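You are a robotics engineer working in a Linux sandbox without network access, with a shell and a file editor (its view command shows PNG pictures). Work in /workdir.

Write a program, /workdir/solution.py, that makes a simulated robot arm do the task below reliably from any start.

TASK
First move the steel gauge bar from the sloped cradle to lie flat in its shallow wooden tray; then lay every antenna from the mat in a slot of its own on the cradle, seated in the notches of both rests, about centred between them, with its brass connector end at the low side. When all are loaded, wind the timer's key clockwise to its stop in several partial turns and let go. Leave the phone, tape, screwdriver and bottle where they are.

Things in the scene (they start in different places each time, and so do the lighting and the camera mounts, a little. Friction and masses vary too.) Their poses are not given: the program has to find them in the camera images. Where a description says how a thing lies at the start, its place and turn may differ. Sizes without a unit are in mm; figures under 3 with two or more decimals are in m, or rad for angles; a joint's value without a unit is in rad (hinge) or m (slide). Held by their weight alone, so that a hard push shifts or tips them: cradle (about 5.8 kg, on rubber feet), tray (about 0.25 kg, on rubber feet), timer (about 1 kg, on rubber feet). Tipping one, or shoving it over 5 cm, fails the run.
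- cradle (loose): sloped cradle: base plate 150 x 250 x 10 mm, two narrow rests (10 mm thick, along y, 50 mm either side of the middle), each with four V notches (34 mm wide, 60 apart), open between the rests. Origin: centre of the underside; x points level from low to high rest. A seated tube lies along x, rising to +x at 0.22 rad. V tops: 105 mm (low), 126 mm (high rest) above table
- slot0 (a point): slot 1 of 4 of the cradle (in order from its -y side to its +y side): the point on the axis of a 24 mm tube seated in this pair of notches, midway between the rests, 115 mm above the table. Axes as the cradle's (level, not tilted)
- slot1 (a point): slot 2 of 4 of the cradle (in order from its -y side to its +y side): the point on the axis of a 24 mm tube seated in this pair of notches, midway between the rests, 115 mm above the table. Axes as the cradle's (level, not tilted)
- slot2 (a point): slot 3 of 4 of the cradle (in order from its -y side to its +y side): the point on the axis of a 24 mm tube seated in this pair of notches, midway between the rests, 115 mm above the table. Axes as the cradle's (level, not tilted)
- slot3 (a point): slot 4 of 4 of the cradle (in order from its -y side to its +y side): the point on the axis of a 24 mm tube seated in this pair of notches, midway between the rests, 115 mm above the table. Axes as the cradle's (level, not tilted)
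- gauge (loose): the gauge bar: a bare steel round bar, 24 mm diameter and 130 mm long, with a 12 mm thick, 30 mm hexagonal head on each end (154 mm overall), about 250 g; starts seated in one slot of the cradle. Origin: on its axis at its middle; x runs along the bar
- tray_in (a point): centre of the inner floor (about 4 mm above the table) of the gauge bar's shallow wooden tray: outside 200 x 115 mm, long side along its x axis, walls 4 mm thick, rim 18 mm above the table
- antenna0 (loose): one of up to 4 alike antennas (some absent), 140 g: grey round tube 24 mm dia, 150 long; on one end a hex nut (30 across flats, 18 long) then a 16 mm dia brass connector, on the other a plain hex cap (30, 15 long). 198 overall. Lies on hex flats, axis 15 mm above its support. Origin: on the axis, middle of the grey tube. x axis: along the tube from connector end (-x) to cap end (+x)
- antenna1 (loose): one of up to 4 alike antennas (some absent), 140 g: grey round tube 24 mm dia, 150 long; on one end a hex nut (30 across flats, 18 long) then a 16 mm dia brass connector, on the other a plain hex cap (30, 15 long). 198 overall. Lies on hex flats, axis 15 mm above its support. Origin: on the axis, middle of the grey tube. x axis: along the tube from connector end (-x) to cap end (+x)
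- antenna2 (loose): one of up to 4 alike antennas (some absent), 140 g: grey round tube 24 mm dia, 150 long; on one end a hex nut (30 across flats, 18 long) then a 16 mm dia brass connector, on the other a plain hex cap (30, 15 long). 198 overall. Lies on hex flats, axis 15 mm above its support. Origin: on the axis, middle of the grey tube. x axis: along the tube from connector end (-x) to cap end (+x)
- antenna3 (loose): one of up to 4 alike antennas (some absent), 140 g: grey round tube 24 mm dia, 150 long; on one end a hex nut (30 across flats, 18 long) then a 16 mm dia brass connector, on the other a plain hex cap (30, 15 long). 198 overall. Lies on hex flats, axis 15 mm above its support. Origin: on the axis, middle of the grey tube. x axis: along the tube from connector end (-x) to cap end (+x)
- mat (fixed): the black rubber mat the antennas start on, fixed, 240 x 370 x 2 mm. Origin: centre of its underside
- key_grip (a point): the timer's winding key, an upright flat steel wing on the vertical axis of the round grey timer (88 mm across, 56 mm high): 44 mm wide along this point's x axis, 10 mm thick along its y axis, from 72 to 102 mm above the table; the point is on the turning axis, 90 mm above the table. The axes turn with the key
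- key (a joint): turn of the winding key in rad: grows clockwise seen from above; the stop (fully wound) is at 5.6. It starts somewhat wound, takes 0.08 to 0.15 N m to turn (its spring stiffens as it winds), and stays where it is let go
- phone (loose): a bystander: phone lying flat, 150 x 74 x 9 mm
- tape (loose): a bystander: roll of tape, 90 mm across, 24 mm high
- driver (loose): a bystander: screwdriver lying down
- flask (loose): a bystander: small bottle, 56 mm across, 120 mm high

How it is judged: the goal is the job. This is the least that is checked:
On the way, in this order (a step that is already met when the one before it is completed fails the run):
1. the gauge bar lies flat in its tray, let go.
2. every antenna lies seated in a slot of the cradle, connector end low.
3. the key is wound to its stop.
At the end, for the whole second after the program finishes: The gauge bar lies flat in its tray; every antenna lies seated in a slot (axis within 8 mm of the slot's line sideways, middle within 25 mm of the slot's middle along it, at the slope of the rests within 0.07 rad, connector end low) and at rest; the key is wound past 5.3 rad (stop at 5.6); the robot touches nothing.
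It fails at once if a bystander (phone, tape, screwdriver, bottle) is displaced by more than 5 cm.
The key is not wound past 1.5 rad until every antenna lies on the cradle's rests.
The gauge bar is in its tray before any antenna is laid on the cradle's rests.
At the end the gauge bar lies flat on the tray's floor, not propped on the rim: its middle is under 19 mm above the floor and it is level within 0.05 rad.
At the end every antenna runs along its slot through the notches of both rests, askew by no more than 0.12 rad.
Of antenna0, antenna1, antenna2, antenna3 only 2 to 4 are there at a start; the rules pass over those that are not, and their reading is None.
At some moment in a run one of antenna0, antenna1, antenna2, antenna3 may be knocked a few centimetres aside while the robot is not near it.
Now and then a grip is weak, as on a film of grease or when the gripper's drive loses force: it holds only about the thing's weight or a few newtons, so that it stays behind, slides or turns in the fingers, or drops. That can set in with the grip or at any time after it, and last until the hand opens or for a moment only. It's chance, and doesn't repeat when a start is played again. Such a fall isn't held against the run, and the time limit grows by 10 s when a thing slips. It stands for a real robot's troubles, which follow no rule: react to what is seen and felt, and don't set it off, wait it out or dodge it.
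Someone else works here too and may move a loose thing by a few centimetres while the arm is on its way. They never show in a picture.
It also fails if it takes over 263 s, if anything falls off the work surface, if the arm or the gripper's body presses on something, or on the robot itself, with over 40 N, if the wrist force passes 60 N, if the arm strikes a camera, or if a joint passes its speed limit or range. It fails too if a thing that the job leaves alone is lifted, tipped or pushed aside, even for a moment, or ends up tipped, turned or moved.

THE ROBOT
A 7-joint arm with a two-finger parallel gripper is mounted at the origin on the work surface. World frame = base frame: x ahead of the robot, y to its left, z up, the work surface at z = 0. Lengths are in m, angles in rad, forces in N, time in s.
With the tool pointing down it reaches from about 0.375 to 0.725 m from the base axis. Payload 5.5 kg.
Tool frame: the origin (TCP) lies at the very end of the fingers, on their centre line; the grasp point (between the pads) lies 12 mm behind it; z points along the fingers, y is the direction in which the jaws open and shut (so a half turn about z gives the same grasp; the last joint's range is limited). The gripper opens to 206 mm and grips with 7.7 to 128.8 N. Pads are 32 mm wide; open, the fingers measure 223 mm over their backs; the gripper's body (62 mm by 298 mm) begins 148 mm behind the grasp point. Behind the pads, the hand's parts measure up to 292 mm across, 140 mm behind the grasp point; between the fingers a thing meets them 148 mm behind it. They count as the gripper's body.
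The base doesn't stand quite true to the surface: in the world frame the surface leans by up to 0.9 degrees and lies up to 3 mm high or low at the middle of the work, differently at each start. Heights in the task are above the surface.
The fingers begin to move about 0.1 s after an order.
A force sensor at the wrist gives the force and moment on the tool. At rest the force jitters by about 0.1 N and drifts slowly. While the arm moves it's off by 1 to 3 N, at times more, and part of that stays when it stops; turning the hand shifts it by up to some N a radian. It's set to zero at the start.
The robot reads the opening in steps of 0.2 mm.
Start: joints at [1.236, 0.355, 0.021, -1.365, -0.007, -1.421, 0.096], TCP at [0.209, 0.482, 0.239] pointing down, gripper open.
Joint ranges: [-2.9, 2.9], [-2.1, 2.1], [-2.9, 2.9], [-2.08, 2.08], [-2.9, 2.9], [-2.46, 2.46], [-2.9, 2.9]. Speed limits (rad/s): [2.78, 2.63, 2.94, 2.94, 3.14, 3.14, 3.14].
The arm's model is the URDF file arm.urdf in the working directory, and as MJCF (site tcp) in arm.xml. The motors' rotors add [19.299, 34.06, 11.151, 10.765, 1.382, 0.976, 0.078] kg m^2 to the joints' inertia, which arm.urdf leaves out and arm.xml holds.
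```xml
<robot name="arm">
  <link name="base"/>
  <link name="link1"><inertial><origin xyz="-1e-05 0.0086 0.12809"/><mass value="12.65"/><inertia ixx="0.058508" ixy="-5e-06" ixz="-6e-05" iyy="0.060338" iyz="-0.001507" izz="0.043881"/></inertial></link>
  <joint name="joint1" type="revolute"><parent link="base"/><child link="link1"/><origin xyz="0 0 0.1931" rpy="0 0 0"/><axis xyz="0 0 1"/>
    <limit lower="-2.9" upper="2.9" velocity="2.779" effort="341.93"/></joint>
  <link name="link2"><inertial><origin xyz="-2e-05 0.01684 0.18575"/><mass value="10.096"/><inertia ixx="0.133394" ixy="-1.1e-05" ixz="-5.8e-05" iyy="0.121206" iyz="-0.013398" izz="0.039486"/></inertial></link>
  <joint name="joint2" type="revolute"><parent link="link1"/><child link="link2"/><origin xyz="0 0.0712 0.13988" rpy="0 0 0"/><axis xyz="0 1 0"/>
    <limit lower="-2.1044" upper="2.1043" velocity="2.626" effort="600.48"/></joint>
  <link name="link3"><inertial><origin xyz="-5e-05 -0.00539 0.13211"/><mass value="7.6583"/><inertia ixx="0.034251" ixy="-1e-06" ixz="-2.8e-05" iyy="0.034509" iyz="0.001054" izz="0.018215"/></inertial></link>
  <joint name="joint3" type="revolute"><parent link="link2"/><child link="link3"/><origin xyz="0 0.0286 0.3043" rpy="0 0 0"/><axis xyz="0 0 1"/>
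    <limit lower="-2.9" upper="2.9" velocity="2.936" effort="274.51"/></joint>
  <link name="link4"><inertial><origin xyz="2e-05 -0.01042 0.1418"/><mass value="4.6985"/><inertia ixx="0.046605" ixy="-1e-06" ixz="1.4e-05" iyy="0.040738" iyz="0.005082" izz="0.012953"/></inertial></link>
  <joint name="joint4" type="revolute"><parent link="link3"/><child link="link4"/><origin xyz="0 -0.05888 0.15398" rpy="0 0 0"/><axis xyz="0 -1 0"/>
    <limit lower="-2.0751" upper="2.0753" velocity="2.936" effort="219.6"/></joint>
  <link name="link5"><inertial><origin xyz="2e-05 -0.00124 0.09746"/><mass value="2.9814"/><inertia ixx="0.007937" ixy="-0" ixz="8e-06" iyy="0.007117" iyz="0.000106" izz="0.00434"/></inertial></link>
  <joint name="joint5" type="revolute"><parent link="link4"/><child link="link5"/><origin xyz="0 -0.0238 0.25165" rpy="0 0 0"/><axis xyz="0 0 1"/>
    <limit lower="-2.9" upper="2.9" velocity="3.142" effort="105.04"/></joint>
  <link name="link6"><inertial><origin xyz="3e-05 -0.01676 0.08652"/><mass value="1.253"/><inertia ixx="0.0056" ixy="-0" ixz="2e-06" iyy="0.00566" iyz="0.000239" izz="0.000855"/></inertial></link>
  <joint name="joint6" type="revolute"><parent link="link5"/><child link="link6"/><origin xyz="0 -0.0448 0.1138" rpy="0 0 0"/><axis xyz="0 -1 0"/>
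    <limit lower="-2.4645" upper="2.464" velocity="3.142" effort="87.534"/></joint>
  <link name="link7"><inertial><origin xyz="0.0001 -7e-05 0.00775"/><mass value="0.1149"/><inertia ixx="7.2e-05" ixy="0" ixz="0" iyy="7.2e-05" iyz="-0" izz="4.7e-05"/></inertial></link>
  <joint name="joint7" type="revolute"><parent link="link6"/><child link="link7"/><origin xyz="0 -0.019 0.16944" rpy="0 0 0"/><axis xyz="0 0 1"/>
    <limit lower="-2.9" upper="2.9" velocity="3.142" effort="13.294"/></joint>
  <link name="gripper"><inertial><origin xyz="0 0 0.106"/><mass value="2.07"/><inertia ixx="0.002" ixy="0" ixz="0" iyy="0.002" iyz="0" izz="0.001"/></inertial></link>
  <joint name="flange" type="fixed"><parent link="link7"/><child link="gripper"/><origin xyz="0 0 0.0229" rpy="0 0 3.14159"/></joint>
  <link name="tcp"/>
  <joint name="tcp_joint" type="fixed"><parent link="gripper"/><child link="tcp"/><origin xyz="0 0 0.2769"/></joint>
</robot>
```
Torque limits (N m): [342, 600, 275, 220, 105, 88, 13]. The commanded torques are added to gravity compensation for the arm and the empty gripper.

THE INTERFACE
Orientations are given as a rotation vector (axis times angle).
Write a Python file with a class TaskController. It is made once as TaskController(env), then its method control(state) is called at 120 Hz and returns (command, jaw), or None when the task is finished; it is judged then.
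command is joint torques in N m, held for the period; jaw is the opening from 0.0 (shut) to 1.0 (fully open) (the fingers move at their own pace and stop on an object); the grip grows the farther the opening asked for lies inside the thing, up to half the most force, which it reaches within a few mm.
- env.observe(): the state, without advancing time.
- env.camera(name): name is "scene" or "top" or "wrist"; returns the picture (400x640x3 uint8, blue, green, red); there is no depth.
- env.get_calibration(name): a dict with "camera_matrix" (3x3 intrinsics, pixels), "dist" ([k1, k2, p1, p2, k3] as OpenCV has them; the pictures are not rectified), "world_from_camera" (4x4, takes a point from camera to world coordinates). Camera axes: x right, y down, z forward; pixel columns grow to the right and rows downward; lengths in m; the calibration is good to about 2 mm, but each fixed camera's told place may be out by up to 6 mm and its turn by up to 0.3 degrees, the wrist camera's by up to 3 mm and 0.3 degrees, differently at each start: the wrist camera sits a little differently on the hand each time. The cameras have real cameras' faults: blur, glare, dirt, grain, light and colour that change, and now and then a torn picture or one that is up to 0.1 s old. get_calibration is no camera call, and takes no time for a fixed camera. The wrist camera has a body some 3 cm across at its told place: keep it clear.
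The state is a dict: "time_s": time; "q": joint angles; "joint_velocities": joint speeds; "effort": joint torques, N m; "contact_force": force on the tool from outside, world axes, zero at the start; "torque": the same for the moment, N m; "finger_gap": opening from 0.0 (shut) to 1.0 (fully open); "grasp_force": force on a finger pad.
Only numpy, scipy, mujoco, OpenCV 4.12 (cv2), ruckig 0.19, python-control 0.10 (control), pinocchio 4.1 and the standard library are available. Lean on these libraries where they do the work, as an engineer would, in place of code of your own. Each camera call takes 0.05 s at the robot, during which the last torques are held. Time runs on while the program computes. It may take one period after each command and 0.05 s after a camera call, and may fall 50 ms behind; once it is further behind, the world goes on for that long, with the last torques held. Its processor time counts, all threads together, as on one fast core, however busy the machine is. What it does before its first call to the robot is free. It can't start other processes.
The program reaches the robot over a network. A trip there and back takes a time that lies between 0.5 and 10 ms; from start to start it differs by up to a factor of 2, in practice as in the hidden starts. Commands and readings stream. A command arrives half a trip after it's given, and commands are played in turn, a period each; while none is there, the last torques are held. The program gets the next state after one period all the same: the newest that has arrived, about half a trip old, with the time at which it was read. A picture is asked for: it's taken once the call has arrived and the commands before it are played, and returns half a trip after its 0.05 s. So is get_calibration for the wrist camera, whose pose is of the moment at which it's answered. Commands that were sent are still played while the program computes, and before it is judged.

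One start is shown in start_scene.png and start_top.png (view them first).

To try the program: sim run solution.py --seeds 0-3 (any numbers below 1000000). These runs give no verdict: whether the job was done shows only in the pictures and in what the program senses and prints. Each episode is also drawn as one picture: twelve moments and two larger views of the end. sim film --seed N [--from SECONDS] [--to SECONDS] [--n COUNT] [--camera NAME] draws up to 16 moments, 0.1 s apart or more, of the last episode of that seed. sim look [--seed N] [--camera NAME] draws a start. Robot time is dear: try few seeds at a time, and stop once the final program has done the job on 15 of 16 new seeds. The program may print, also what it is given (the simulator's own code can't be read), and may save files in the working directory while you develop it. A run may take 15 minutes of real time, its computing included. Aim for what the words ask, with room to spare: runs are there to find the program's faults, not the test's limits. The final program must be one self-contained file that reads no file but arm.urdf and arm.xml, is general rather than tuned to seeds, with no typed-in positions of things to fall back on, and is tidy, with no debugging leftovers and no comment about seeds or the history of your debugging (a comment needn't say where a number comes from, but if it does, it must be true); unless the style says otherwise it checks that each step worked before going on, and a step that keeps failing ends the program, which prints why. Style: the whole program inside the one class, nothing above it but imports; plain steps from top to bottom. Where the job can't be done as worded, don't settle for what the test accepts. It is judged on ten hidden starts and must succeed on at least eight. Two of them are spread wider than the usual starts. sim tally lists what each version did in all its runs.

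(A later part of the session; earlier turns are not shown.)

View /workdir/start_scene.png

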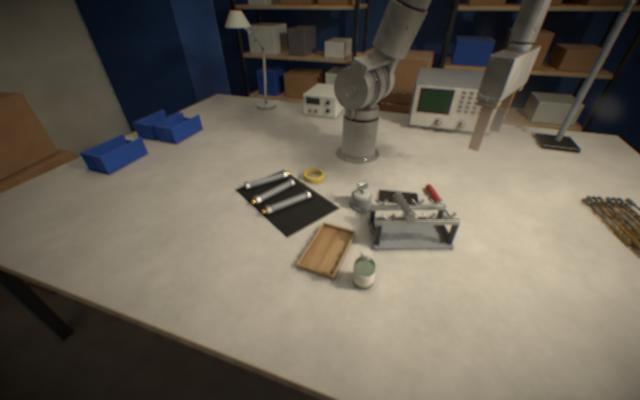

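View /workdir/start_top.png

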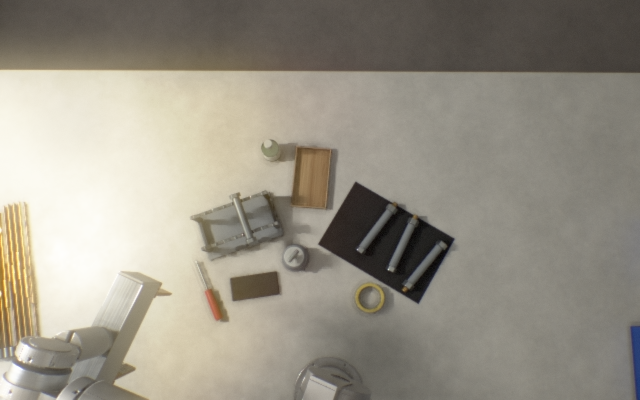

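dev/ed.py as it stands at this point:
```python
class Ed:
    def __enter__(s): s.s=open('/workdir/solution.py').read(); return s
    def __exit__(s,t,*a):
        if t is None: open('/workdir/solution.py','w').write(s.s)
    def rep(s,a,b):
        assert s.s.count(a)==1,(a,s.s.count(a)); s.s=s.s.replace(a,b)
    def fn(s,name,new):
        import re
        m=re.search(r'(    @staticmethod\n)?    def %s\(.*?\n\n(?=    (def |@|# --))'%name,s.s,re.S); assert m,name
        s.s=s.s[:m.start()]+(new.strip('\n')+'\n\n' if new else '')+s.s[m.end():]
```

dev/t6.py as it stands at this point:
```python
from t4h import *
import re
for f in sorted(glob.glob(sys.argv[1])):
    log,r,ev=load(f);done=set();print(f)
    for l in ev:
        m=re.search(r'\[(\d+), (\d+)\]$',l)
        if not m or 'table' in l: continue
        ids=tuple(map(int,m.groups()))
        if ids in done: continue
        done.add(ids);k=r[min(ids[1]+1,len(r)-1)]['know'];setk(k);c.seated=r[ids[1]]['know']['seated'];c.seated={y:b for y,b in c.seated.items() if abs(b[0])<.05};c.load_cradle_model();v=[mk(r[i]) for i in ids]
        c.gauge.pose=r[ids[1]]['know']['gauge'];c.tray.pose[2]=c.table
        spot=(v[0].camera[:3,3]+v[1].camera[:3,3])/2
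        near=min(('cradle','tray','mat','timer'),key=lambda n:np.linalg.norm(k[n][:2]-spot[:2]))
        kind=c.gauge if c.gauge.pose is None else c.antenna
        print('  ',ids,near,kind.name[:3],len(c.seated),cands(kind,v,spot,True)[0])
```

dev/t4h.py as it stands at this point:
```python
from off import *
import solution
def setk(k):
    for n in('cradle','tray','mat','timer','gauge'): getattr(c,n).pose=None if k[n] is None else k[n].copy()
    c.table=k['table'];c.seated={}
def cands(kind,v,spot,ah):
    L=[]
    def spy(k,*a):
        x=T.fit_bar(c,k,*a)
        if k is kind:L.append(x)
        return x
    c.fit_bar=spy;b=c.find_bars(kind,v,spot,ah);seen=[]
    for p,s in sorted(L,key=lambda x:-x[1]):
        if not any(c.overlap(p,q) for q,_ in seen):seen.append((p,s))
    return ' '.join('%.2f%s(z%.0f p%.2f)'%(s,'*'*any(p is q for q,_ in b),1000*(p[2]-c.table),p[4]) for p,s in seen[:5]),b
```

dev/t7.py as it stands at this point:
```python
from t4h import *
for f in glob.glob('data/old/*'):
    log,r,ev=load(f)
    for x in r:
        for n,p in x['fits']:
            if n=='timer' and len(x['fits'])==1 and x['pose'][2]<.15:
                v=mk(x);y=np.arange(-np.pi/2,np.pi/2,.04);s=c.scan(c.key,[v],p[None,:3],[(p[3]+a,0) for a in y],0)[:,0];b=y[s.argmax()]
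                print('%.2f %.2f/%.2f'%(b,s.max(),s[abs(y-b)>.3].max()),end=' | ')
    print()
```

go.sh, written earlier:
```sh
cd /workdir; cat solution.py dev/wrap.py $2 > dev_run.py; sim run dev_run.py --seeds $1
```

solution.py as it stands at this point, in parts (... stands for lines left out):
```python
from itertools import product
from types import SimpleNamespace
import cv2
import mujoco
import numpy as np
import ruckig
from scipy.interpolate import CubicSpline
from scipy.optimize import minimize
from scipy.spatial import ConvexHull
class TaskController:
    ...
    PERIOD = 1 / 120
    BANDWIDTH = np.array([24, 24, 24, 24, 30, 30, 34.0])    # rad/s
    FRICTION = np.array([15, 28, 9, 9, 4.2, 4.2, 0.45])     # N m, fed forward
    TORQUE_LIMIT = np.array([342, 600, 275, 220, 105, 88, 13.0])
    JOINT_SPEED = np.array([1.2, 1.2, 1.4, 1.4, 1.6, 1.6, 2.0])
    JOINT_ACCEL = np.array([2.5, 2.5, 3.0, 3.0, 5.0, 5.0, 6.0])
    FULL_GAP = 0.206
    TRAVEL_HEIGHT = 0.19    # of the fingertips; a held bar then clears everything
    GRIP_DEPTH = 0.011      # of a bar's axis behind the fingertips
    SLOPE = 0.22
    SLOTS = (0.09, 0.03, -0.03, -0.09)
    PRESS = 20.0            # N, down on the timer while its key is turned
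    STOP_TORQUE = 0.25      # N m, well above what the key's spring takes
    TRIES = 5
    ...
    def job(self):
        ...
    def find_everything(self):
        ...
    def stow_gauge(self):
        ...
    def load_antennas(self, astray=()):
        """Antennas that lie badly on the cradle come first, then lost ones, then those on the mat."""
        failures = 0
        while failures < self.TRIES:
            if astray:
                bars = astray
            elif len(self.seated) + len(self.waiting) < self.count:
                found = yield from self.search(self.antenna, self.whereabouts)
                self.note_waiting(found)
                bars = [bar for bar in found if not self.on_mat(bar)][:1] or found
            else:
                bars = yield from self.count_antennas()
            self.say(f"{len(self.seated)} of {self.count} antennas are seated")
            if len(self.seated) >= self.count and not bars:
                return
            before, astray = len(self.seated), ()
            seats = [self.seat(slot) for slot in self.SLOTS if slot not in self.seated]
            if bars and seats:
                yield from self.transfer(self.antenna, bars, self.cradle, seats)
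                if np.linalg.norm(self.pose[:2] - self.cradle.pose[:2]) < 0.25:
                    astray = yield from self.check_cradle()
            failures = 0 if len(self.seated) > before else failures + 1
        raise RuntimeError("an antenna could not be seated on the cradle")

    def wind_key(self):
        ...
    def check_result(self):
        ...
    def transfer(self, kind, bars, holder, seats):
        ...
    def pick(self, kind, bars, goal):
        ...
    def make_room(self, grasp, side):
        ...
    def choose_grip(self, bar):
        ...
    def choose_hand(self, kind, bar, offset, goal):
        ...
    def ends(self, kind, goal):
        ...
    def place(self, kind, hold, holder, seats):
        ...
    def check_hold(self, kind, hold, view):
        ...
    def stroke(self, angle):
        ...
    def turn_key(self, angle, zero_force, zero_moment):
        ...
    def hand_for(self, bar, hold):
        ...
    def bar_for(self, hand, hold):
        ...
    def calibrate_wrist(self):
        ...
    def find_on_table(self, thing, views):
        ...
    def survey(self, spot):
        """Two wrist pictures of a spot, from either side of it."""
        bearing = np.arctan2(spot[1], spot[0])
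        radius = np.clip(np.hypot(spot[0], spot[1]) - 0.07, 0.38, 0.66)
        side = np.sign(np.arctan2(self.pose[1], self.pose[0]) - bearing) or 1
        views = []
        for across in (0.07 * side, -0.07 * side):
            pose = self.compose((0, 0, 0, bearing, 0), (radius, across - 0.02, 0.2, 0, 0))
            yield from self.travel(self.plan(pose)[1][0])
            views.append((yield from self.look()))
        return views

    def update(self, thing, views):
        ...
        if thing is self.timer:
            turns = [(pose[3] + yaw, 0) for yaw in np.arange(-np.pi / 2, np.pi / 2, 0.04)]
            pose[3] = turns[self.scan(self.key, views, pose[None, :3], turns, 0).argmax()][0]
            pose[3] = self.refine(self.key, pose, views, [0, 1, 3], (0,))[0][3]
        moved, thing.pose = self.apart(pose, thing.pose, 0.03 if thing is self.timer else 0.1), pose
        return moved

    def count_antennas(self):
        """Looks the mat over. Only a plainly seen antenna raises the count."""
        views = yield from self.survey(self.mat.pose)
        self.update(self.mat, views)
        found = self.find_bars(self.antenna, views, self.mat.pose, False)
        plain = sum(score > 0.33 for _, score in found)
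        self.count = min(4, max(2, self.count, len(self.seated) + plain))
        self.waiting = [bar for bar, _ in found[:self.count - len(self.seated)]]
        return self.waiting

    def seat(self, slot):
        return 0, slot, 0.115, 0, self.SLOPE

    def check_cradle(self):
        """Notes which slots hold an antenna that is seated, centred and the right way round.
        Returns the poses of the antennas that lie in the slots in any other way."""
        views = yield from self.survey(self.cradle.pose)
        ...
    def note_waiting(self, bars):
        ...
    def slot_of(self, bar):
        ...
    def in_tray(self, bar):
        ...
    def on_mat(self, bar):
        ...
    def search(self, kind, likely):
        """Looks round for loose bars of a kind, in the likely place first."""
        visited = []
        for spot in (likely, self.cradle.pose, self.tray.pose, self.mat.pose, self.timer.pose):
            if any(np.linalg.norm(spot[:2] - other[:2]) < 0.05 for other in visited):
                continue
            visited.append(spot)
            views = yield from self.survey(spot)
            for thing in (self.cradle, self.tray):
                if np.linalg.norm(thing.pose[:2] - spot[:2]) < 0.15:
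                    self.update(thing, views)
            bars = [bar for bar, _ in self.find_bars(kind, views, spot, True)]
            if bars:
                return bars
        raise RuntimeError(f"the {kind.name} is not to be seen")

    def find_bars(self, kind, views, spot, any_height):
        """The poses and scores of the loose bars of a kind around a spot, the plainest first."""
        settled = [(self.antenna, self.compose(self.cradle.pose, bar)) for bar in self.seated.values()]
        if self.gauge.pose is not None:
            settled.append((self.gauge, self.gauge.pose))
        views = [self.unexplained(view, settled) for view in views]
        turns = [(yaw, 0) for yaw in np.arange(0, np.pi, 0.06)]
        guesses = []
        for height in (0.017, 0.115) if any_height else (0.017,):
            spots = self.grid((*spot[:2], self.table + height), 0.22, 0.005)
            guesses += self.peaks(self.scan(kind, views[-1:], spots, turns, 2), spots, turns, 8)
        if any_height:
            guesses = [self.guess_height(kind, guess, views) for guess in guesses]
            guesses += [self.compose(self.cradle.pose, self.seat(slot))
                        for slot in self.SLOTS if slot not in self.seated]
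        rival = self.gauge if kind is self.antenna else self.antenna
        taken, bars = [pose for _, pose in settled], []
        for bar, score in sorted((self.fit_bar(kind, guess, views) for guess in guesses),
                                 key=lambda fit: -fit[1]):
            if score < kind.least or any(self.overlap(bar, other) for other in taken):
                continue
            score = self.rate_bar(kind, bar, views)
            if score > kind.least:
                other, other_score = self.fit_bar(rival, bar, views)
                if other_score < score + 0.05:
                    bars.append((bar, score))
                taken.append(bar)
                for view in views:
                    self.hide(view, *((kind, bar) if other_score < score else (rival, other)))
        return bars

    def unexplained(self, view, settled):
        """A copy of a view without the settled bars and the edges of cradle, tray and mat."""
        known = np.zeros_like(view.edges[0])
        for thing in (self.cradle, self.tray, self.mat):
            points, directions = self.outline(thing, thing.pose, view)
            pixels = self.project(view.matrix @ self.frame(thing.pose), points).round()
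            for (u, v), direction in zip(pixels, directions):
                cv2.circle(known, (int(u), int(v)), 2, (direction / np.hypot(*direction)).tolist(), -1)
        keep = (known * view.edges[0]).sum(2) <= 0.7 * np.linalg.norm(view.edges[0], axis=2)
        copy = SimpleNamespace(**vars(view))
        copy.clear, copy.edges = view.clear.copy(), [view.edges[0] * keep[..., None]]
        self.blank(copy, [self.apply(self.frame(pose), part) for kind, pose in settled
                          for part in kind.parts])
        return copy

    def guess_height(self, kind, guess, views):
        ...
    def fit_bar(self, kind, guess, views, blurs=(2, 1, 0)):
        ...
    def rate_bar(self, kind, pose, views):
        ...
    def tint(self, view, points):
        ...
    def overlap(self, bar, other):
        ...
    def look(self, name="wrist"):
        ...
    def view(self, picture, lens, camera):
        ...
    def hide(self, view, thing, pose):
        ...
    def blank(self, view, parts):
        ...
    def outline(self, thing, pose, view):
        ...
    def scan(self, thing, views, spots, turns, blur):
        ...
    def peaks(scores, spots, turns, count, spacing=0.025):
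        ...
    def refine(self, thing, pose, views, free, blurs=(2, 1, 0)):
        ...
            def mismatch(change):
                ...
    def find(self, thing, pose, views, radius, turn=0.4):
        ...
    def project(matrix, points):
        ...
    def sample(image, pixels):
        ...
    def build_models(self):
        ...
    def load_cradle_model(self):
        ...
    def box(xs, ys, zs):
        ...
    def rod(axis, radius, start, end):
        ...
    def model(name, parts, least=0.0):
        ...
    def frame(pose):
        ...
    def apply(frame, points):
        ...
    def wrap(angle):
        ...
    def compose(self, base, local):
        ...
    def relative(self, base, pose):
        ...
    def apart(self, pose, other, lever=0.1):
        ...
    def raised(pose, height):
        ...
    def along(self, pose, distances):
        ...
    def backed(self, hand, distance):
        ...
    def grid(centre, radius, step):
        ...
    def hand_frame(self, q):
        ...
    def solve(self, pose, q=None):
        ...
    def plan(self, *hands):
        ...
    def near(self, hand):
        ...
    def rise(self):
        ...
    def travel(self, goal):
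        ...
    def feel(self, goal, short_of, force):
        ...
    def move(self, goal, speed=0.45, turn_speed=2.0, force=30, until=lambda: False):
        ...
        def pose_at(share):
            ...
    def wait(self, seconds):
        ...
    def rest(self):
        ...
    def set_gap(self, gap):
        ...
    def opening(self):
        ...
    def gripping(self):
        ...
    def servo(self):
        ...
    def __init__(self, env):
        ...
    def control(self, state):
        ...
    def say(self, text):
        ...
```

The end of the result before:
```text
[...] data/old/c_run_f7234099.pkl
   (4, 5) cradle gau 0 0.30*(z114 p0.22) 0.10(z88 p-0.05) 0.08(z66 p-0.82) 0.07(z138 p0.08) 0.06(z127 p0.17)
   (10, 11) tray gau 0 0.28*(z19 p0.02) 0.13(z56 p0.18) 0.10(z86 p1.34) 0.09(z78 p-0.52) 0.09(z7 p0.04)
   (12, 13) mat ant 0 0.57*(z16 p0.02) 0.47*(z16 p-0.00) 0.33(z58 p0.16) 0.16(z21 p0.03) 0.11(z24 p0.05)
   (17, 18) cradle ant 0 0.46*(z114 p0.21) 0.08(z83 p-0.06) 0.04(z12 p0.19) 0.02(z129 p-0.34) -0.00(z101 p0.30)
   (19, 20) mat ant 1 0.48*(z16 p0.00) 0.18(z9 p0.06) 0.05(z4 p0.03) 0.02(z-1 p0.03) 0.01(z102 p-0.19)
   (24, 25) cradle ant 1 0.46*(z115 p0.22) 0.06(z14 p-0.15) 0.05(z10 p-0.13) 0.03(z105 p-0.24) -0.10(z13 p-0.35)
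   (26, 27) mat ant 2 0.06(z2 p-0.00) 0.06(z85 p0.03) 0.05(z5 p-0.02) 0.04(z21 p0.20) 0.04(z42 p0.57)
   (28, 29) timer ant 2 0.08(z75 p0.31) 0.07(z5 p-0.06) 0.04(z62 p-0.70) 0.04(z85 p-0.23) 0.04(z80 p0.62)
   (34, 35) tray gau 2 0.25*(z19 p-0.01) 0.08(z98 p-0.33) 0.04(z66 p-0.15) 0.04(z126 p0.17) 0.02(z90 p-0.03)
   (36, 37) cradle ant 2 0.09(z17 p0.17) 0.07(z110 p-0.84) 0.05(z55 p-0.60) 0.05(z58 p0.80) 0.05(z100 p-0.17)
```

```bash
cd /workdir && cp solution.py dev/sol_v_c.py && sed -i 's/for thing in (self.cradle, self.tray, self.mat):\n            points, dir/X/' solution.py && cd dev && python - <<'E'
from ed import Ed
with Ed() as e:
    e.rep("        for thing in (self.cradle, self.tray, self.mat):\n            points, directions","        for thing in (self.cradle, self.tray):\n            points, directions")
    e.rep("the edges of cradle, tray and mat.","the edges of cradle and tray.")
E
cd ..; python dev/t6.py 'data/old/c_run_*' 2>&1 | grep -E "mat|pkl|timer" | cut -c1-200
```

```text
data/old/c_run_10f138d9.pkl
   (12, 13) mat ant 0 0.59*(z21 p-0.01) 0.53*(z20 p0.01) 0.53*(z21 p0.00) 0.45*(z18 p0.00) 0.16(z112 p0.19)
   (19, 20) mat ant 1 0.53*(z20 p-0.02) 0.48*(z21 p0.00) 0.45*(z19 p-0.00) 0.16(z113 p0.21) 0.15(z23 p0.01)
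   (26, 27) mat ant 2 0.53*(z20 p-0.02) 0.45*(z19 p-0.00) 0.16(z113 p0.20) 0.12(z57 p0.00) 0.08(z49 p0.72)
   (33, 34) mat ant 3 0.46*(z19 p-0.00) 0.13(z89 p-0.00) 0.11(z10 p0.02) 0.08(z39 p-0.22) 0.08(z109 p-0.04)
   (40, 41) mat ant 4 0.14(z89 p0.03) 0.11(z10 p0.01) 0.11(z22 p0.22) 0.10(z24 p0.26) 0.08(z6 p0.01)
   (42, 43) timer ant 4 0.11(z6 p0.05) 0.09(z124 p-0.32) 0.09(z10 p-0.01) 0.08(z11 p-0.00) 0.08(z13 p-0.15)
data/old/c_run_1c0dd75d.pkl
   (12, 13) mat ant 0 0.54*(z19 p0.00) 0.49*(z17 p0.01) 0.19(z25 p0.17) 0.15(z-0 p0.00) 0.01(z121 p0.17)
   (19, 20) mat ant 1 0.49*(z17 p0.02) 0.22(z15 p0.03) 0.14(z94 p0.00) 0.10(z2 p-0.04) 0.09(z9 p-0.00)
   (26, 27) mat ant 2 0.36*(z18 p0.01) 0.10(z7 p0.01) 0.09(z7 p-0.04) 0.09(z109 p-0.71) 0.07(z14 p0.03)
   (33, 34) mat ant 3 0.14(z93 p0.00) 0.14(z92 p0.01) 0.10(z6 p-0.00) 0.10(z6 p0.03) 0.07(z12 p0.06)
   (35, 36) timer ant 3 0.14(z88 p0.02) 0.10(z4 p0.00) 0.09(z55 p0.57) 0.08(z55 p-0.16) 0.07(z49 p0.34)
data/old/c_run_1c649fa9.pkl
   (11, 12) mat ant 0 0.55*(z20 p0.01) 0.49*(z20 p-0.02) 0.17(z14 p-0.03) 0.16(z18 p0.01) 0.14(z2 p-0.00)
   (14, 15) timer ant 0 0.51*(z19 p0.01) 0.50*(z19 p-0.02) 0.17(z26 p0.08) 0.16(z15 p0.11) 0.14(z9 p0.12)
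   (26, 27) mat ant 1 0.55*(z20 p0.02) 0.16(z14 p0.17) 0.15(z13 p-0.09) 0.11(z117 p0.91) 0.10(z-0 p-0.02)
   (33, 34) mat ant 2 0.15(z13 p-0.10) 0.14(z87 p0.01) 0.12(z8 p0.03) 0.10(z7 p-0.00) 0.09(z19 p0.06)
   (35, 36) timer ant 2 0.14(z86 p-0.00) 0.12(z6 p0.03) 0.11(z56 p0.79) 0.10(z101 p0.14) 0.10(z55 p0.53)
data/old/c_run_31cd04a4.pkl
   (11, 12) mat ant 0 0.48*(z23 p0.01) 0.47*(z22 p-0.02) 0.27*(z58 p-0.30) 0.26(z62 p0.16) 0.15(z23 p-0.13)
   (18, 19) mat ant 1 0.49*(z23 p-0.04) 0.48*(z21 p-0.00) 0.33(z13 p-0.10) 0.15(z16 p-0.14) 0.12(z3 p-0.01)
   (25, 26) mat ant 2 0.49*(z22 p-0.00) 0.15(z93 p-0.00) 0.14(z8 p0.04) 0.14(z25 p-0.00) 0.13(z4 p0.00)
   (32, 33) mat ant 3 0.15(z91 p-0.01) 0.13(z4 p0.00) 0.11(z19 p0.23) 0.11(z32 p0.33) 0.10(z13 p0.00)
   (34, 35) timer ant 3 0.11(z5 p0.01) 0.09(z4 p0.01) 0.09(z15 p0.04) 0.08(z120 p0.97) 0.08(z61 p0.74)
data/old/c_run_42895ed3.pkl
   (12, 13) mat ant 0 0.58*(z23 p-0.01) 0.55*(z21 p-0.01) 0.52*(z22 p-0.00) 0.12(z108 p-0.36) 0.10(z22 p-0.29)
   (19, 20) mat ant 1 0.51*(z22 p-0.01) 0.40*(z18 p0.01) 0.07(z46 p0.60) 0.07(z3 p0.01) 0.00(z107 p0.22)
   (26, 27) mat ant 2 0.41*(z18 p0.01) 0.10(z13 p0.01) 0.07(z35 p-0.45) 0.07(z64 p0.76) 0.01(z1 p0.07)
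   (33, 34) mat ant 3 0.13(z90 p-0.00) 0.12(z4 p0.01) 0.11(z9 p-0.00) 0.11(z137 p0.57) 0.10(z11 p-0.05)
   (35, 36) timer ant 3 0.13(z15 p0.14) 0.10(z148 p0.73) 0.10(z5 p-0.04) 0.10(z8 p0.02) 0.06(z4 p-0.00)
data/old/c_run_72815fcd.pkl
   (11, 12) mat ant 0 0.53*(z15 p0.01) 0.53*(z17 p-0.00) 0.52*(z14 p0.04) 0.18(z16 p0.04) 0.15(z37 p-0.57)
   (18, 19) mat ant 1 0.52*(z14 p0.03) 0.51*(z17 p0.00) 0.16(z16 p0.05) 0.15(z8 p-0.05) 0.06(z1 p0.03)
   (25, 26) mat ant 2 0.52*(z17 p0.01) 0.16(z38 p-0.56) 0.08(z2 p0.02) 0.05(z60 p-0.02) 0.02(z47 p0.69)
   (32, 33) mat ant 3 0.14(z84 p0.00) 0.13(z88 p-0.01) 0.10(z9 p-0.07) 0.09(z3 p-0.01) 0.09(z23 p0.09)
   (34, 35) timer ant 3 0.12(z81 p-0.01) 0.09(z6 p-0.05) 0.08(z5 p0.04) 0.08(z53 p-0.48) 0.08(z60 p0.32)
data/old/c_run_867ba449.pkl
   (11, 12) mat ant 0 0.50*(z10 p0.00) 0.22(z126 p0.48) 0.13(z113 p0.01) 0.09(z1 p0.02) 0.07(z130 p-0.34)
   (18, 19) mat ant 1 0.51*(z10 p0.02) 0.13(z122 p-0.08) 0.13(z112 p-0.05) 0.12(z107 p0.01) 0.10(z74 p0.80)
   (25, 26) mat ant 2 0.13(z113 p-0.00) 0.13(z121 p-0.02) 0.13(z107 p0.02) 0.11(z110 p-0.00) 0.05(z-1 p-0.02)
   (27, 28) timer ant 2 0.15(z79 p0.00) 0.07(z8 p-0.13) 0.06(z10 p0.03) 0.06(z-1 p-0.00) 0.03(z125 p-0.02)
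data/old/c_run_f7234099.pkl
   (12, 13) mat ant 0 0.57*(z16 p0.02) 0.49*(z16 p0.01) 0.17(z18 p-0.04) 0.09(z90 p0.00) 0.08(z115 p0.50)
   (19, 20) mat ant 1 0.48*(z16 p0.00) 0.17(z7 p0.04) 0.15(z91 p0.08) 0.14(z84 p0.01) 0.12(z135 p-0.13)
   (26, 27) mat ant 2 0.14(z85 p-0.04) 0.13(z83 p0.01) 0.12(z5 p0.03) 0.10(z19 p0.07) 0.09(z95 p0.07)
   (28, 29) timer ant 2 0.08(z9 p0.06) 0.08(z75 p0.31) 0.05(z20 p-0.25) 0.04(z85 p-0.23) 0.04(z3 p-0.05)
```

```bash
cd /workdir && cp dev/sol_v_c.py solution.py && cat dev/show.py dev/off.py; grep -nE "bar|SAY" data/run_1c0dd75d.txt | sed -n 1,60p | cut -c1-150; python dev/show.py 1c0dd75d 19 20 26 27
```

View /workdir/m.png

```text
from off import *
log,rec,ev=load(f'/workdir/data/run_{sys.argv[1]}.pkl')
o=[]
for i in sys.argv[2].split(','):
    r=rec[int(i)];v=mk(r);v.picture=np.where(v.clear[...,None]>0,v.picture,v.picture*.7).astype('u1');im=draw(v,[(things(n),p) for n,p in r['fits']])[:600,160:1120].copy();cv2.putText(im,i,(10,30),0,1,(0,255,255),2);o.append(im)
sheet(o,2)
import sys,pickle,glob,time,numpy as np,cv2
sys.path.insert(0,'/workdir');np.set_printoptions(precision=4,suppress=True,linewidth=170)
from solution import TaskController as T
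class Env:
    def observe(s): return dict(q=[1.236,0.355,0.021,-1.365,-0.007,-1.421,0.096],time_s=0,finger_gap=1.)
    def get_calibration(s,n): return dict(world_from_camera=np.eye(4))
c=T(Env())
def load(f): return pickle.load(open(f,'rb'))
def mk(r):
    if r['picture'].ndim<3: r['picture']=cv2.imdecode(r['picture'],1);r['clear']=cv2.imdecode(r['clear'],0)
    v=c.view(r['picture'],r['lens'],r['camera']);v.clear=r['clear'].copy();c.blank(v,[]);return v
def things(n): return {t.name:t for t in(c.mat,c.tray,c.cradle,c.timer,c.gauge,c.antenna)}[n]
def draw(v,fits,z=2):
    im=cv2.resize(cv2.convertScaleAbs(v.picture,alpha=120/np.median(v.picture[:280])),None,fx=z,fy=z,interpolation=cv2.INTER_CUBIC)
    for t,p in fits:
      for t in ([t,c.key] if t is c.timer else [t]):
        for u in c.project(v.matrix@c.frame(p),c.outline(t,p,v)[0]): cv2.circle(im,tuple(np.round((u+.5)*z-.5).astype(int).tolist()),z//3,(0,0,255),-1)
    return im
def sheet(ims,n,f='m.png'):
    ims=list(ims)+[ims[0]*0]*(-len(ims)%n);cv2.imwrite('/workdir/'+f,np.vstack([np.hstack(ims[i:i+n]) for i in range(0,len(ims),n)]))
11:  10.9    bar gauge bar [0.4677 0.2966 0.1096 0.2894 0.1453] 0.27
12:  10.9    bar gauge bar [0.4679 0.2963 0.1089 0.2946 0.1581] 0.271
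13:  10.9    bar gauge bar [0.4672 0.2971 0.1111 0.3015 0.1775] 0.269
14:  10.9    bar antenna [0.472  0.3006 0.1017 0.3188 0.2382] 0.171
15:  10.9 bars gauge bar [0.4679 0.2963 0.1089 0.2946 0.1581] 0.271 [4, 5]
17:  14.2 find gauge bar [0.4672 0.2977 0.1089 0.3099 0.1581] 0.348 [6]
18:  18.3 hold False 1 -0.000 0.011 0.00 gauge bar [0.4672 0.2977 0.2009 0.3099 0.1581] 0.0 [7]
19:  21.8 hold False 1 -0.000 0.011 0.00 gauge bar [ 0.7127  0.0385  0.0896 -0.0383 -0.    ] 0.0 [8]
21:  24.7 hold False 1 -0.000 0.011 0.00 gauge bar [ 0.7219  0.0564  0.0896 -0.0436  0.    ] 0.0 [9]
25:  32.3    bar gauge bar [ 0.722   0.0565  0.0189  3.0927 -0.0053] 0.36
26:  32.3    bar gauge bar [ 0.517  -0.0797  0.0119  0.0547  0.1396] 0.163
27:  32.3    bar gauge bar [0.722  0.0565 0.0192 3.0917 0.0007] 0.362
28:  32.3    bar gauge bar [0.7219 0.0566 0.019  3.0919 0.0012] 0.361
29:  32.3    bar gauge bar [ 0.7218  0.0564  0.0185  3.0939 -0.0009] 0.359
30:  32.3    bar gauge bar [ 0.7218  0.0565  0.0186 -0.0476  0.0047] 0.358
31:  32.3    bar antenna [0.7104 0.0567 0.0146 6.2383 0.0657] 0.229
32:  32.3 bars gauge bar [0.722  0.0565 0.0192 3.0917 0.0007] 0.362 [10, 11]
33:  32.3 SAY the gauge bar lies in its tray
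35:  36.8    bar antenna [ 0.48   -0.3551  0.0184  3.0334 -0.0015] 0.536
36:  36.8    bar antenna [ 0.5022 -0.0797  0.0171  0.0006  0.0133] 0.492
37:  36.8    bar antenna [ 0.4788 -0.0557  0.0174  3.1875 -0.1117] 0.151
38:  36.8    bar antenna [ 0.4824 -0.0604  0.0129  0.117   0.1515] 0.147
39:  36.8    bar antenna [ 0.5188 -0.0703  0.019   3.0695 -0.1528] 0.154
40:  36.8    bar antenna [ 0.4648 -0.3531  0.0192  6.1613 -0.0296] 0.222
41:  36.8    bar antenna [ 0.4806 -0.0385  0.0174  6.2252 -0.0357] 0.161
42:  36.8    bar antenna [ 0.5181 -0.0794  0.0174  3.1536  0.0048] 0.197
43:  36.8    bar gauge bar [ 0.4688 -0.3536  0.0191  3.0196  0.0251] 0.212
44:  36.8    bar gauge bar [ 0.5149 -0.0795  0.0174  0.0058 -0.0081] 0.22
45:  36.8 bars antenna [ 0.48   -0.3551  0.0184  3.0334 -0.0015] 0.536 [12, 13]
46:  36.8 bars antenna [ 0.5022 -0.0797  0.0171  0.0006  0.0133] 0.492 [12, 13]
47:  36.8 SAY 0 of 2 antennas are seated
55:  54.8    bar antenna [0.4298 0.4125 0.1136 0.3158 0.2136] 0.439
59:  58.2    bar antenna [ 0.502  -0.0722  0.0228 -0.0077  0.0593] 0.214
60:  58.2    bar antenna [ 0.4802 -0.0433  0.018   6.3028 -0.0168] 0.356
61:  58.2    bar antenna [ 0.5023 -0.0796  0.017  -0.      0.0198] 0.492
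62:  58.2    bar gauge bar [ 0.5153 -0.0795  0.0172 -0.      0.0053] 0.216
63:  58.2 bars antenna [ 0.5023 -0.0796  0.017  -0.      0.0198] 0.492 [19, 20]
64:  58.2 bars antenna [ 0.4802 -0.0433  0.018   6.3028 -0.0168] 0.335 [19, 20]
65:  58.2 SAY 1 of 3 antennas are seated
73:  74.6    bar antenna [0.4296 0.4126 0.1136 0.3172 0.2109] 0.442
74:  74.6    bar antenna [0.4475 0.355  0.1148 0.3133 0.2198] 0.406
79:  78.1    bar antenna [ 0.4801 -0.0425  0.0173  0.0091  0.0021] 0.343
80:  78.1    bar gauge bar [ 0.4905 -0.0425  0.0177  0.006   0.0025] 0.154
81:  78.1 bars antenna [ 0.4801 -0.0425  0.0173  0.0091  0.0021] 0.343 [26, 27]
82:  78.1 SAY 2 of 3 antennas are seated
90:  94.6    bar antenna [0.4299 0.4127 0.1129 0.3189 0.2074] 0.421
91:  94.6    bar antenna [0.4476 0.355  0.1147 0.314  0.2173] 0.416
92:  94.6    bar antenna [0.4664 0.2982 0.1155 0.3151 0.2194] 0.343
98:  98.5 SAY 3 of 3 antennas are seated
101: 113.1 SAY the key has turned 1.90 rad
103: 122.0 SAY the key has turned 3.80 rad
105: 131.4 SAY the key has turned 5.10 rad, to its stop
107: 137.2 SAY the key has turned 5.18 rad, to its stop
109: 140.6    bar gauge bar [ 0.722   0.0566  0.0183  3.0941 -0.0073] 0.335
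110: 140.6    bar gauge bar [ 0.7293  0.066   0.0733  3.1498 -0.2836] 0.172
111: 140.6    bar gauge bar [ 0.722   0.0567  0.0184  3.0927 -0.0008] 0.337
112: 140.6    bar gauge bar [ 0.722   0.0567  0.0182 -0.0499 -0.0044] 0.337
113: 140.6    bar gauge bar [ 0.722   0.0566  0.0184  3.0932 -0.0006] 0.337
114: 140.6    bar gauge bar [0.7293 0.066  0.0726 0.0072 0.2888] 0.164
115: 140.6    bar antenna [ 0.7256  0.0561  0.0157 -0.0401  0.0898] 0.279
```

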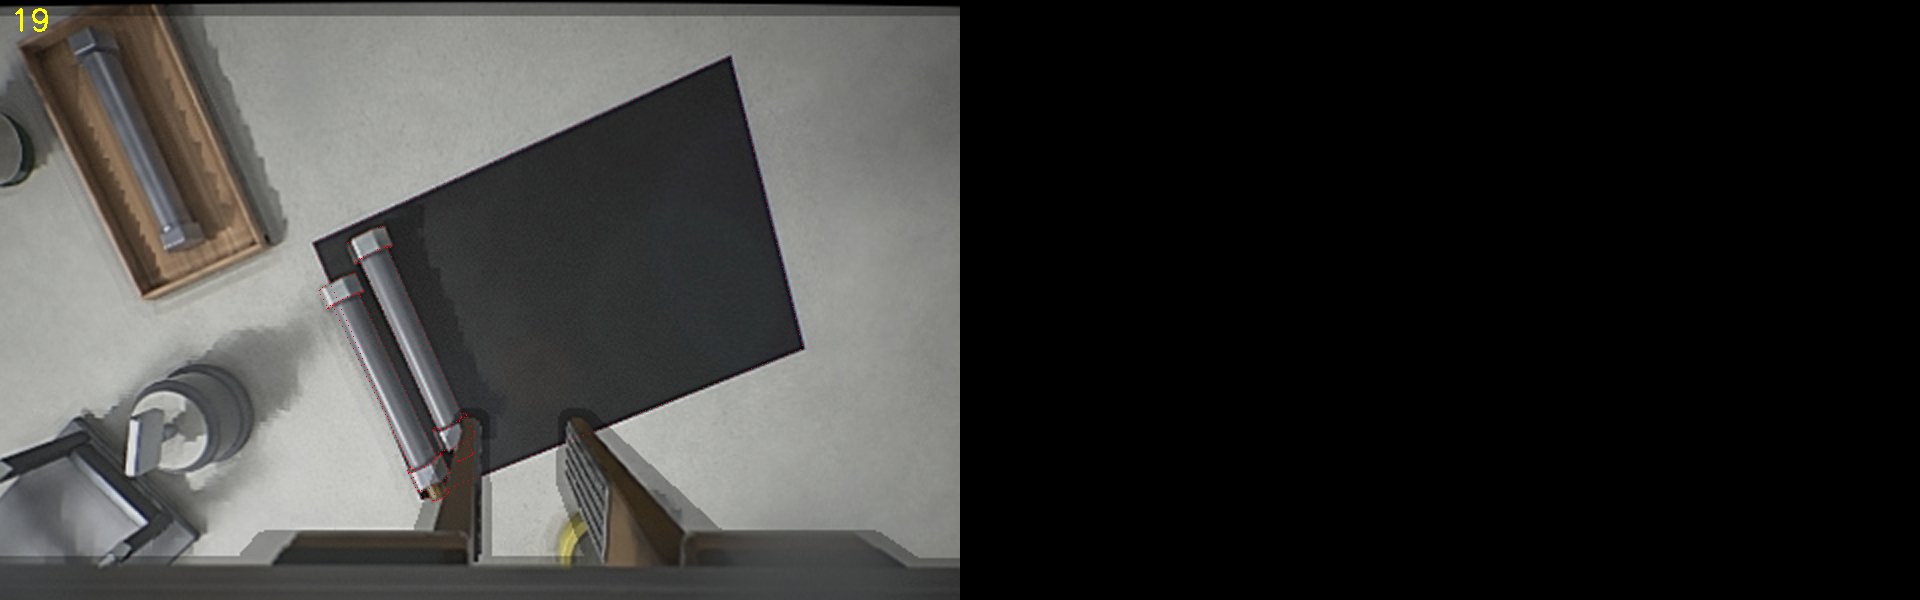

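```bash
cd /workdir && cat > dev/t7.py <<'E'
from t4h import *
log,r,ev=load('data/old/c_run_72815fcd.pkl');ids=(42,43)
k=r[ids[1]]['know'];setk(k);c.seated=k['seated'];c.load_cradle_model();v=[mk(r[i]) for i in ids]
spot=(v[0].camera[:3,3]+v[1].camera[:3,3])/2
s,b=cands(c.antenna,v,spot,True);print(s,b,k['mat'])
sheet([draw(x,[(c.antenna,p) for p,_ in b])[:600,160:1120] for x in v],2)
E
python dev/t7.py
```

View /workdir/m.png

```text
0.26*(z21 p0.17) 0.11(z69 p-0.00) 0.09(z119 p-0.47) 0.08(z85 p0.27) 0.01(z2 p-0.00) [(array([0.3235, 0.284 , 0.0213, 4.7865, 0.1697]), np.float64(0.26489793880272894))] [ 0.5011 -0.4039 -0.0054 -0.5527  0.    ]
```

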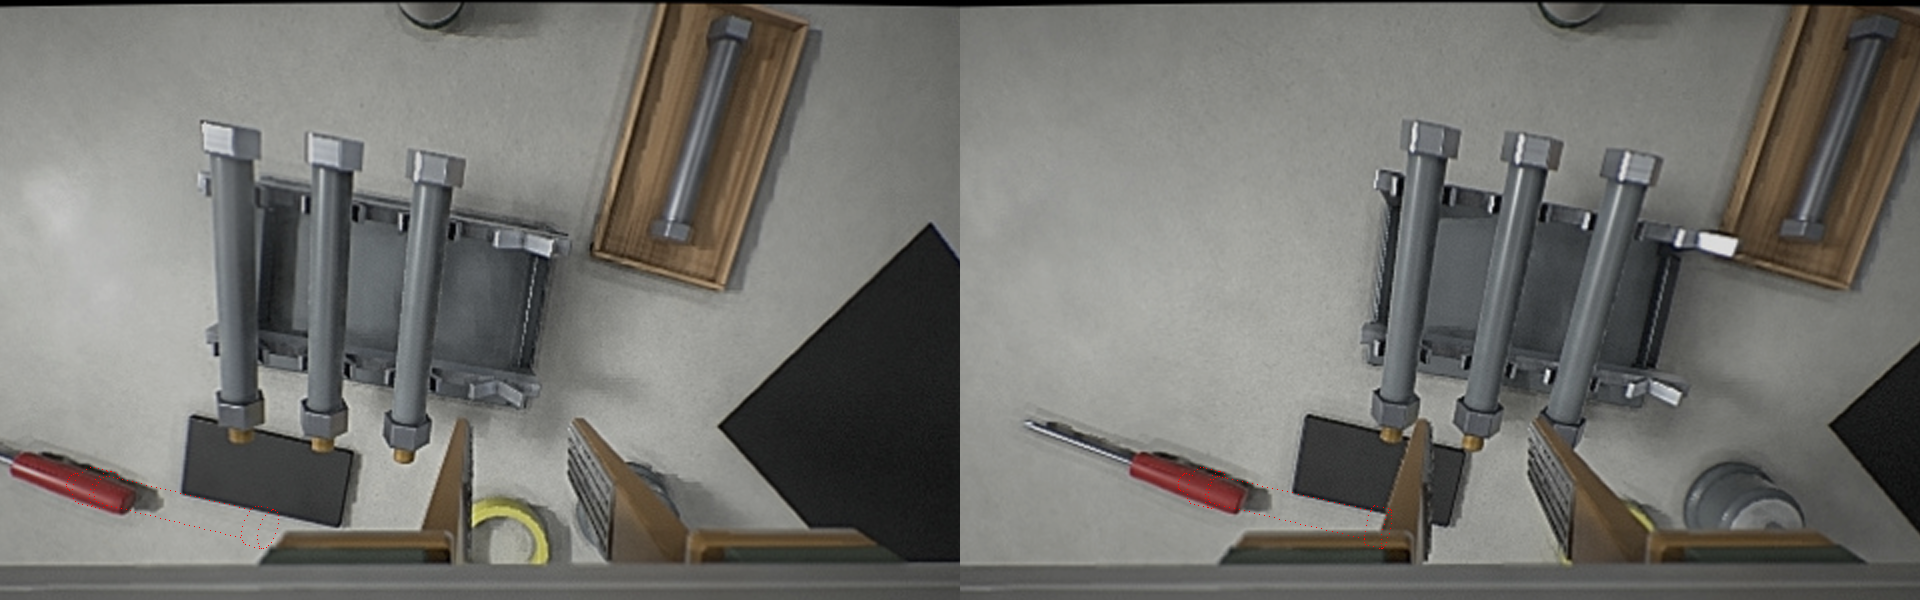

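```bash
cd /workdir/dev && python - <<'E'
from ed import Ed
with Ed() as e:
    e.fn('count_antennas','''
    def count_antennas(self):
        """Looks the mat over. A faintly seen antenna counts only if it lies flat by the mat."""
        views = yield from self.survey(self.mat.pose)
        self.update(self.mat, views)
        self.waiting = [bar for bar, score in self.find_bars(self.antenna, views, self.mat.pose, False)
                        if score > 0.33 or self.on_mat(bar, 0.05) and abs(bar[4]) < 0.06
                        and abs(bar[2] - self.table - 0.017) < 0.01]
        del self.waiting[4 - len(self.seated):]
        self.count = max(2, self.count, len(self.seated) + len(self.waiting))
        return self.waiting
''')
    e.fn('on_mat','''
    def on_mat(self, bar, margin=0.0):
        return (abs(self.relative(self.mat.pose, bar)[:3]) < (0.12 + margin, 0.185 + margin, 0.035)).all()
''')
    e.rep("np.hypot(spot[0], spot[1]) - 0.07, 0.38","np.hypot(spot[0], spot[1]) - 0.085, 0.38")
    e.rep("self.table + height), 0.22, 0.005)","self.table + height), 0.24, 0.005)")
E
cd ..; (echo 'SALT=2;WHEN=(2.5,6.0);WHICH=(1,3)'; cat dev/drop.py) > dev/d1.py; rm -f data/run_*; sh dev/go.sh 40-42 dev/d1.py
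```

```text
seed 40: stopped at 69.05 s: the force at the wrist passed 60 N (69.05 s, 10.63 s of it while the program computed)
  peaks (forces smoothed over 0.04 s; joint_speed as a share of its limit): {'wrist_N': 60.19, 'joint_speed': 0.64}; upsets: ['antenna2 knocked at 18.2 s']
  printed:
    tag 255a5210
      24.2 INJECT [ 0.5703 -0.0865  0.027  -0.0529  0.      0.    ]
      24.8 s  the gauge bar touched down too early
      31.5 s  the gauge bar lies in its tray
      35.6 s  0 of 2 antennas are seated
      40.1 s  the fingers met something beside the antenna
      44.1 s  0 of 2 antennas are seated
      49.4 s  the fingers met something beside the antenna
      53.4 s  0 of 2 antennas are seated
      58.6 s  the fingers met something beside the antenna
      62.6 s  0 of 2 antennas are seated
      66.4 s  there is no room for a finger beside the antenna
seed 41: ran (141.63 s, 11.13 s of it while the program computed)
  peaks (forces smoothed over 0.04 s; joint_speed as a share of its limit): {'wrist_N': 28.86, 'joint_speed': 0.64}; upsets: ['tray was moved 15 mm at 4.7 s']
  printed:
    tag 574c1900
      22.0 INJECT [0.6881 0.0403 0.0805 0.0611 0.     0.    ]
      22.7 s  the gauge bar slipped out of the hand
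      26.4 s  the gauge bar lies in its tray
      30.7 s  0 of 3 antennas are seated
      53.4 s  1 of 3 antennas are seated
      63.0 INJECT [0.619  0.3049 0.1887 0.3334 0.22   0.    ]
      63.5 s  the antenna slipped out of the hand
      70.8 s  2 of 3 antennas are seated
      92.5 s  3 of 3 antennas are seated
     107.3 s  the key has turned 1.90 rad
     116.2 s  the key has turned 3.80 rad
     126.2 s  the key has turned 5.52 rad, to its stop
     132.0 s  the key has turned 5.54 rad, to its stop
     135.5 s  the gauge bar lies in its tray
     139.8 s  done
seed 42: ran (116.97 s, 9.86 s of it while the program computed)
  peaks (forces smoothed over 0.04 s; joint_speed as a share of its limit): {'wrist_N': 31.59, 'joint_speed': 0.64}; upsets: ['antenna0 knocked at 47.0 s']
  printed:
    tag 444c4363
      21.9 INJECT [ 0.6229 -0.0823  0.0822  0.0619  0.      0.    ]
      22.3 s  the gauge bar slipped out of the hand
      26.4 s  the gauge bar lies in its tray
      30.4 s  0 of 2 antennas are seated
      51.0 s  1 of 2 antennas are seated
      59.9 INJECT [0.5882 0.1864 0.19   0.2198 0.2023 0.    ]
      60.5 s  the antenna slipped out of the hand
      67.4 s  2 of 2 antennas are seated
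      81.1 s  the key has turned 1.90 rad
      91.6 s  the key has turned 3.80 rad
     100.1 s  the key has turned 5.44 rad, to its stop
     107.4 s  the key has turned 5.47 rad, to its stop
     110.8 s  the gauge bar lies in its tray
     115.2 s  done
seed 40 drawn, picture: /workdir/pics/film_64_40.png
seed 41 drawn, picture: /workdir/pics/film_64_41.png
seed 42 drawn, picture: /workdir/pics/film_64_42.png
3 run
```

View /workdir/pics/film_64_40.png

```bash
cd /workdir; ls data/run_*; sim film --seed 40 --from 36 --to 69 --n 16 --camera wrist
```

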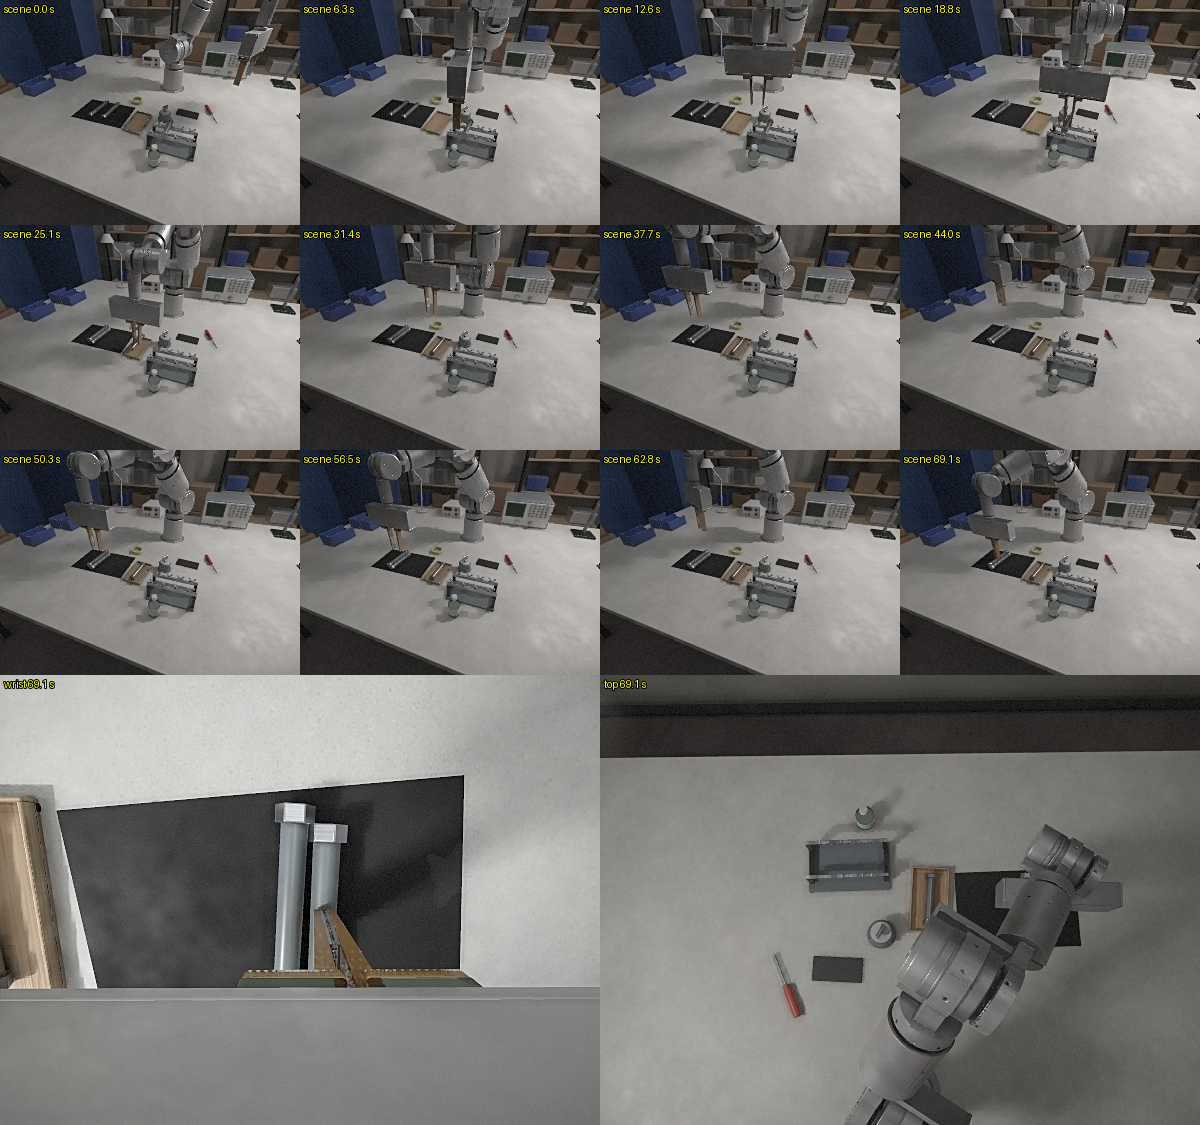

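```text
data/run_444c4363.pkl
data/run_444c4363.txt
data/run_574c1900.pkl
data/run_574c1900.txt
picture: /workdir/pics/part_0_40.png
```

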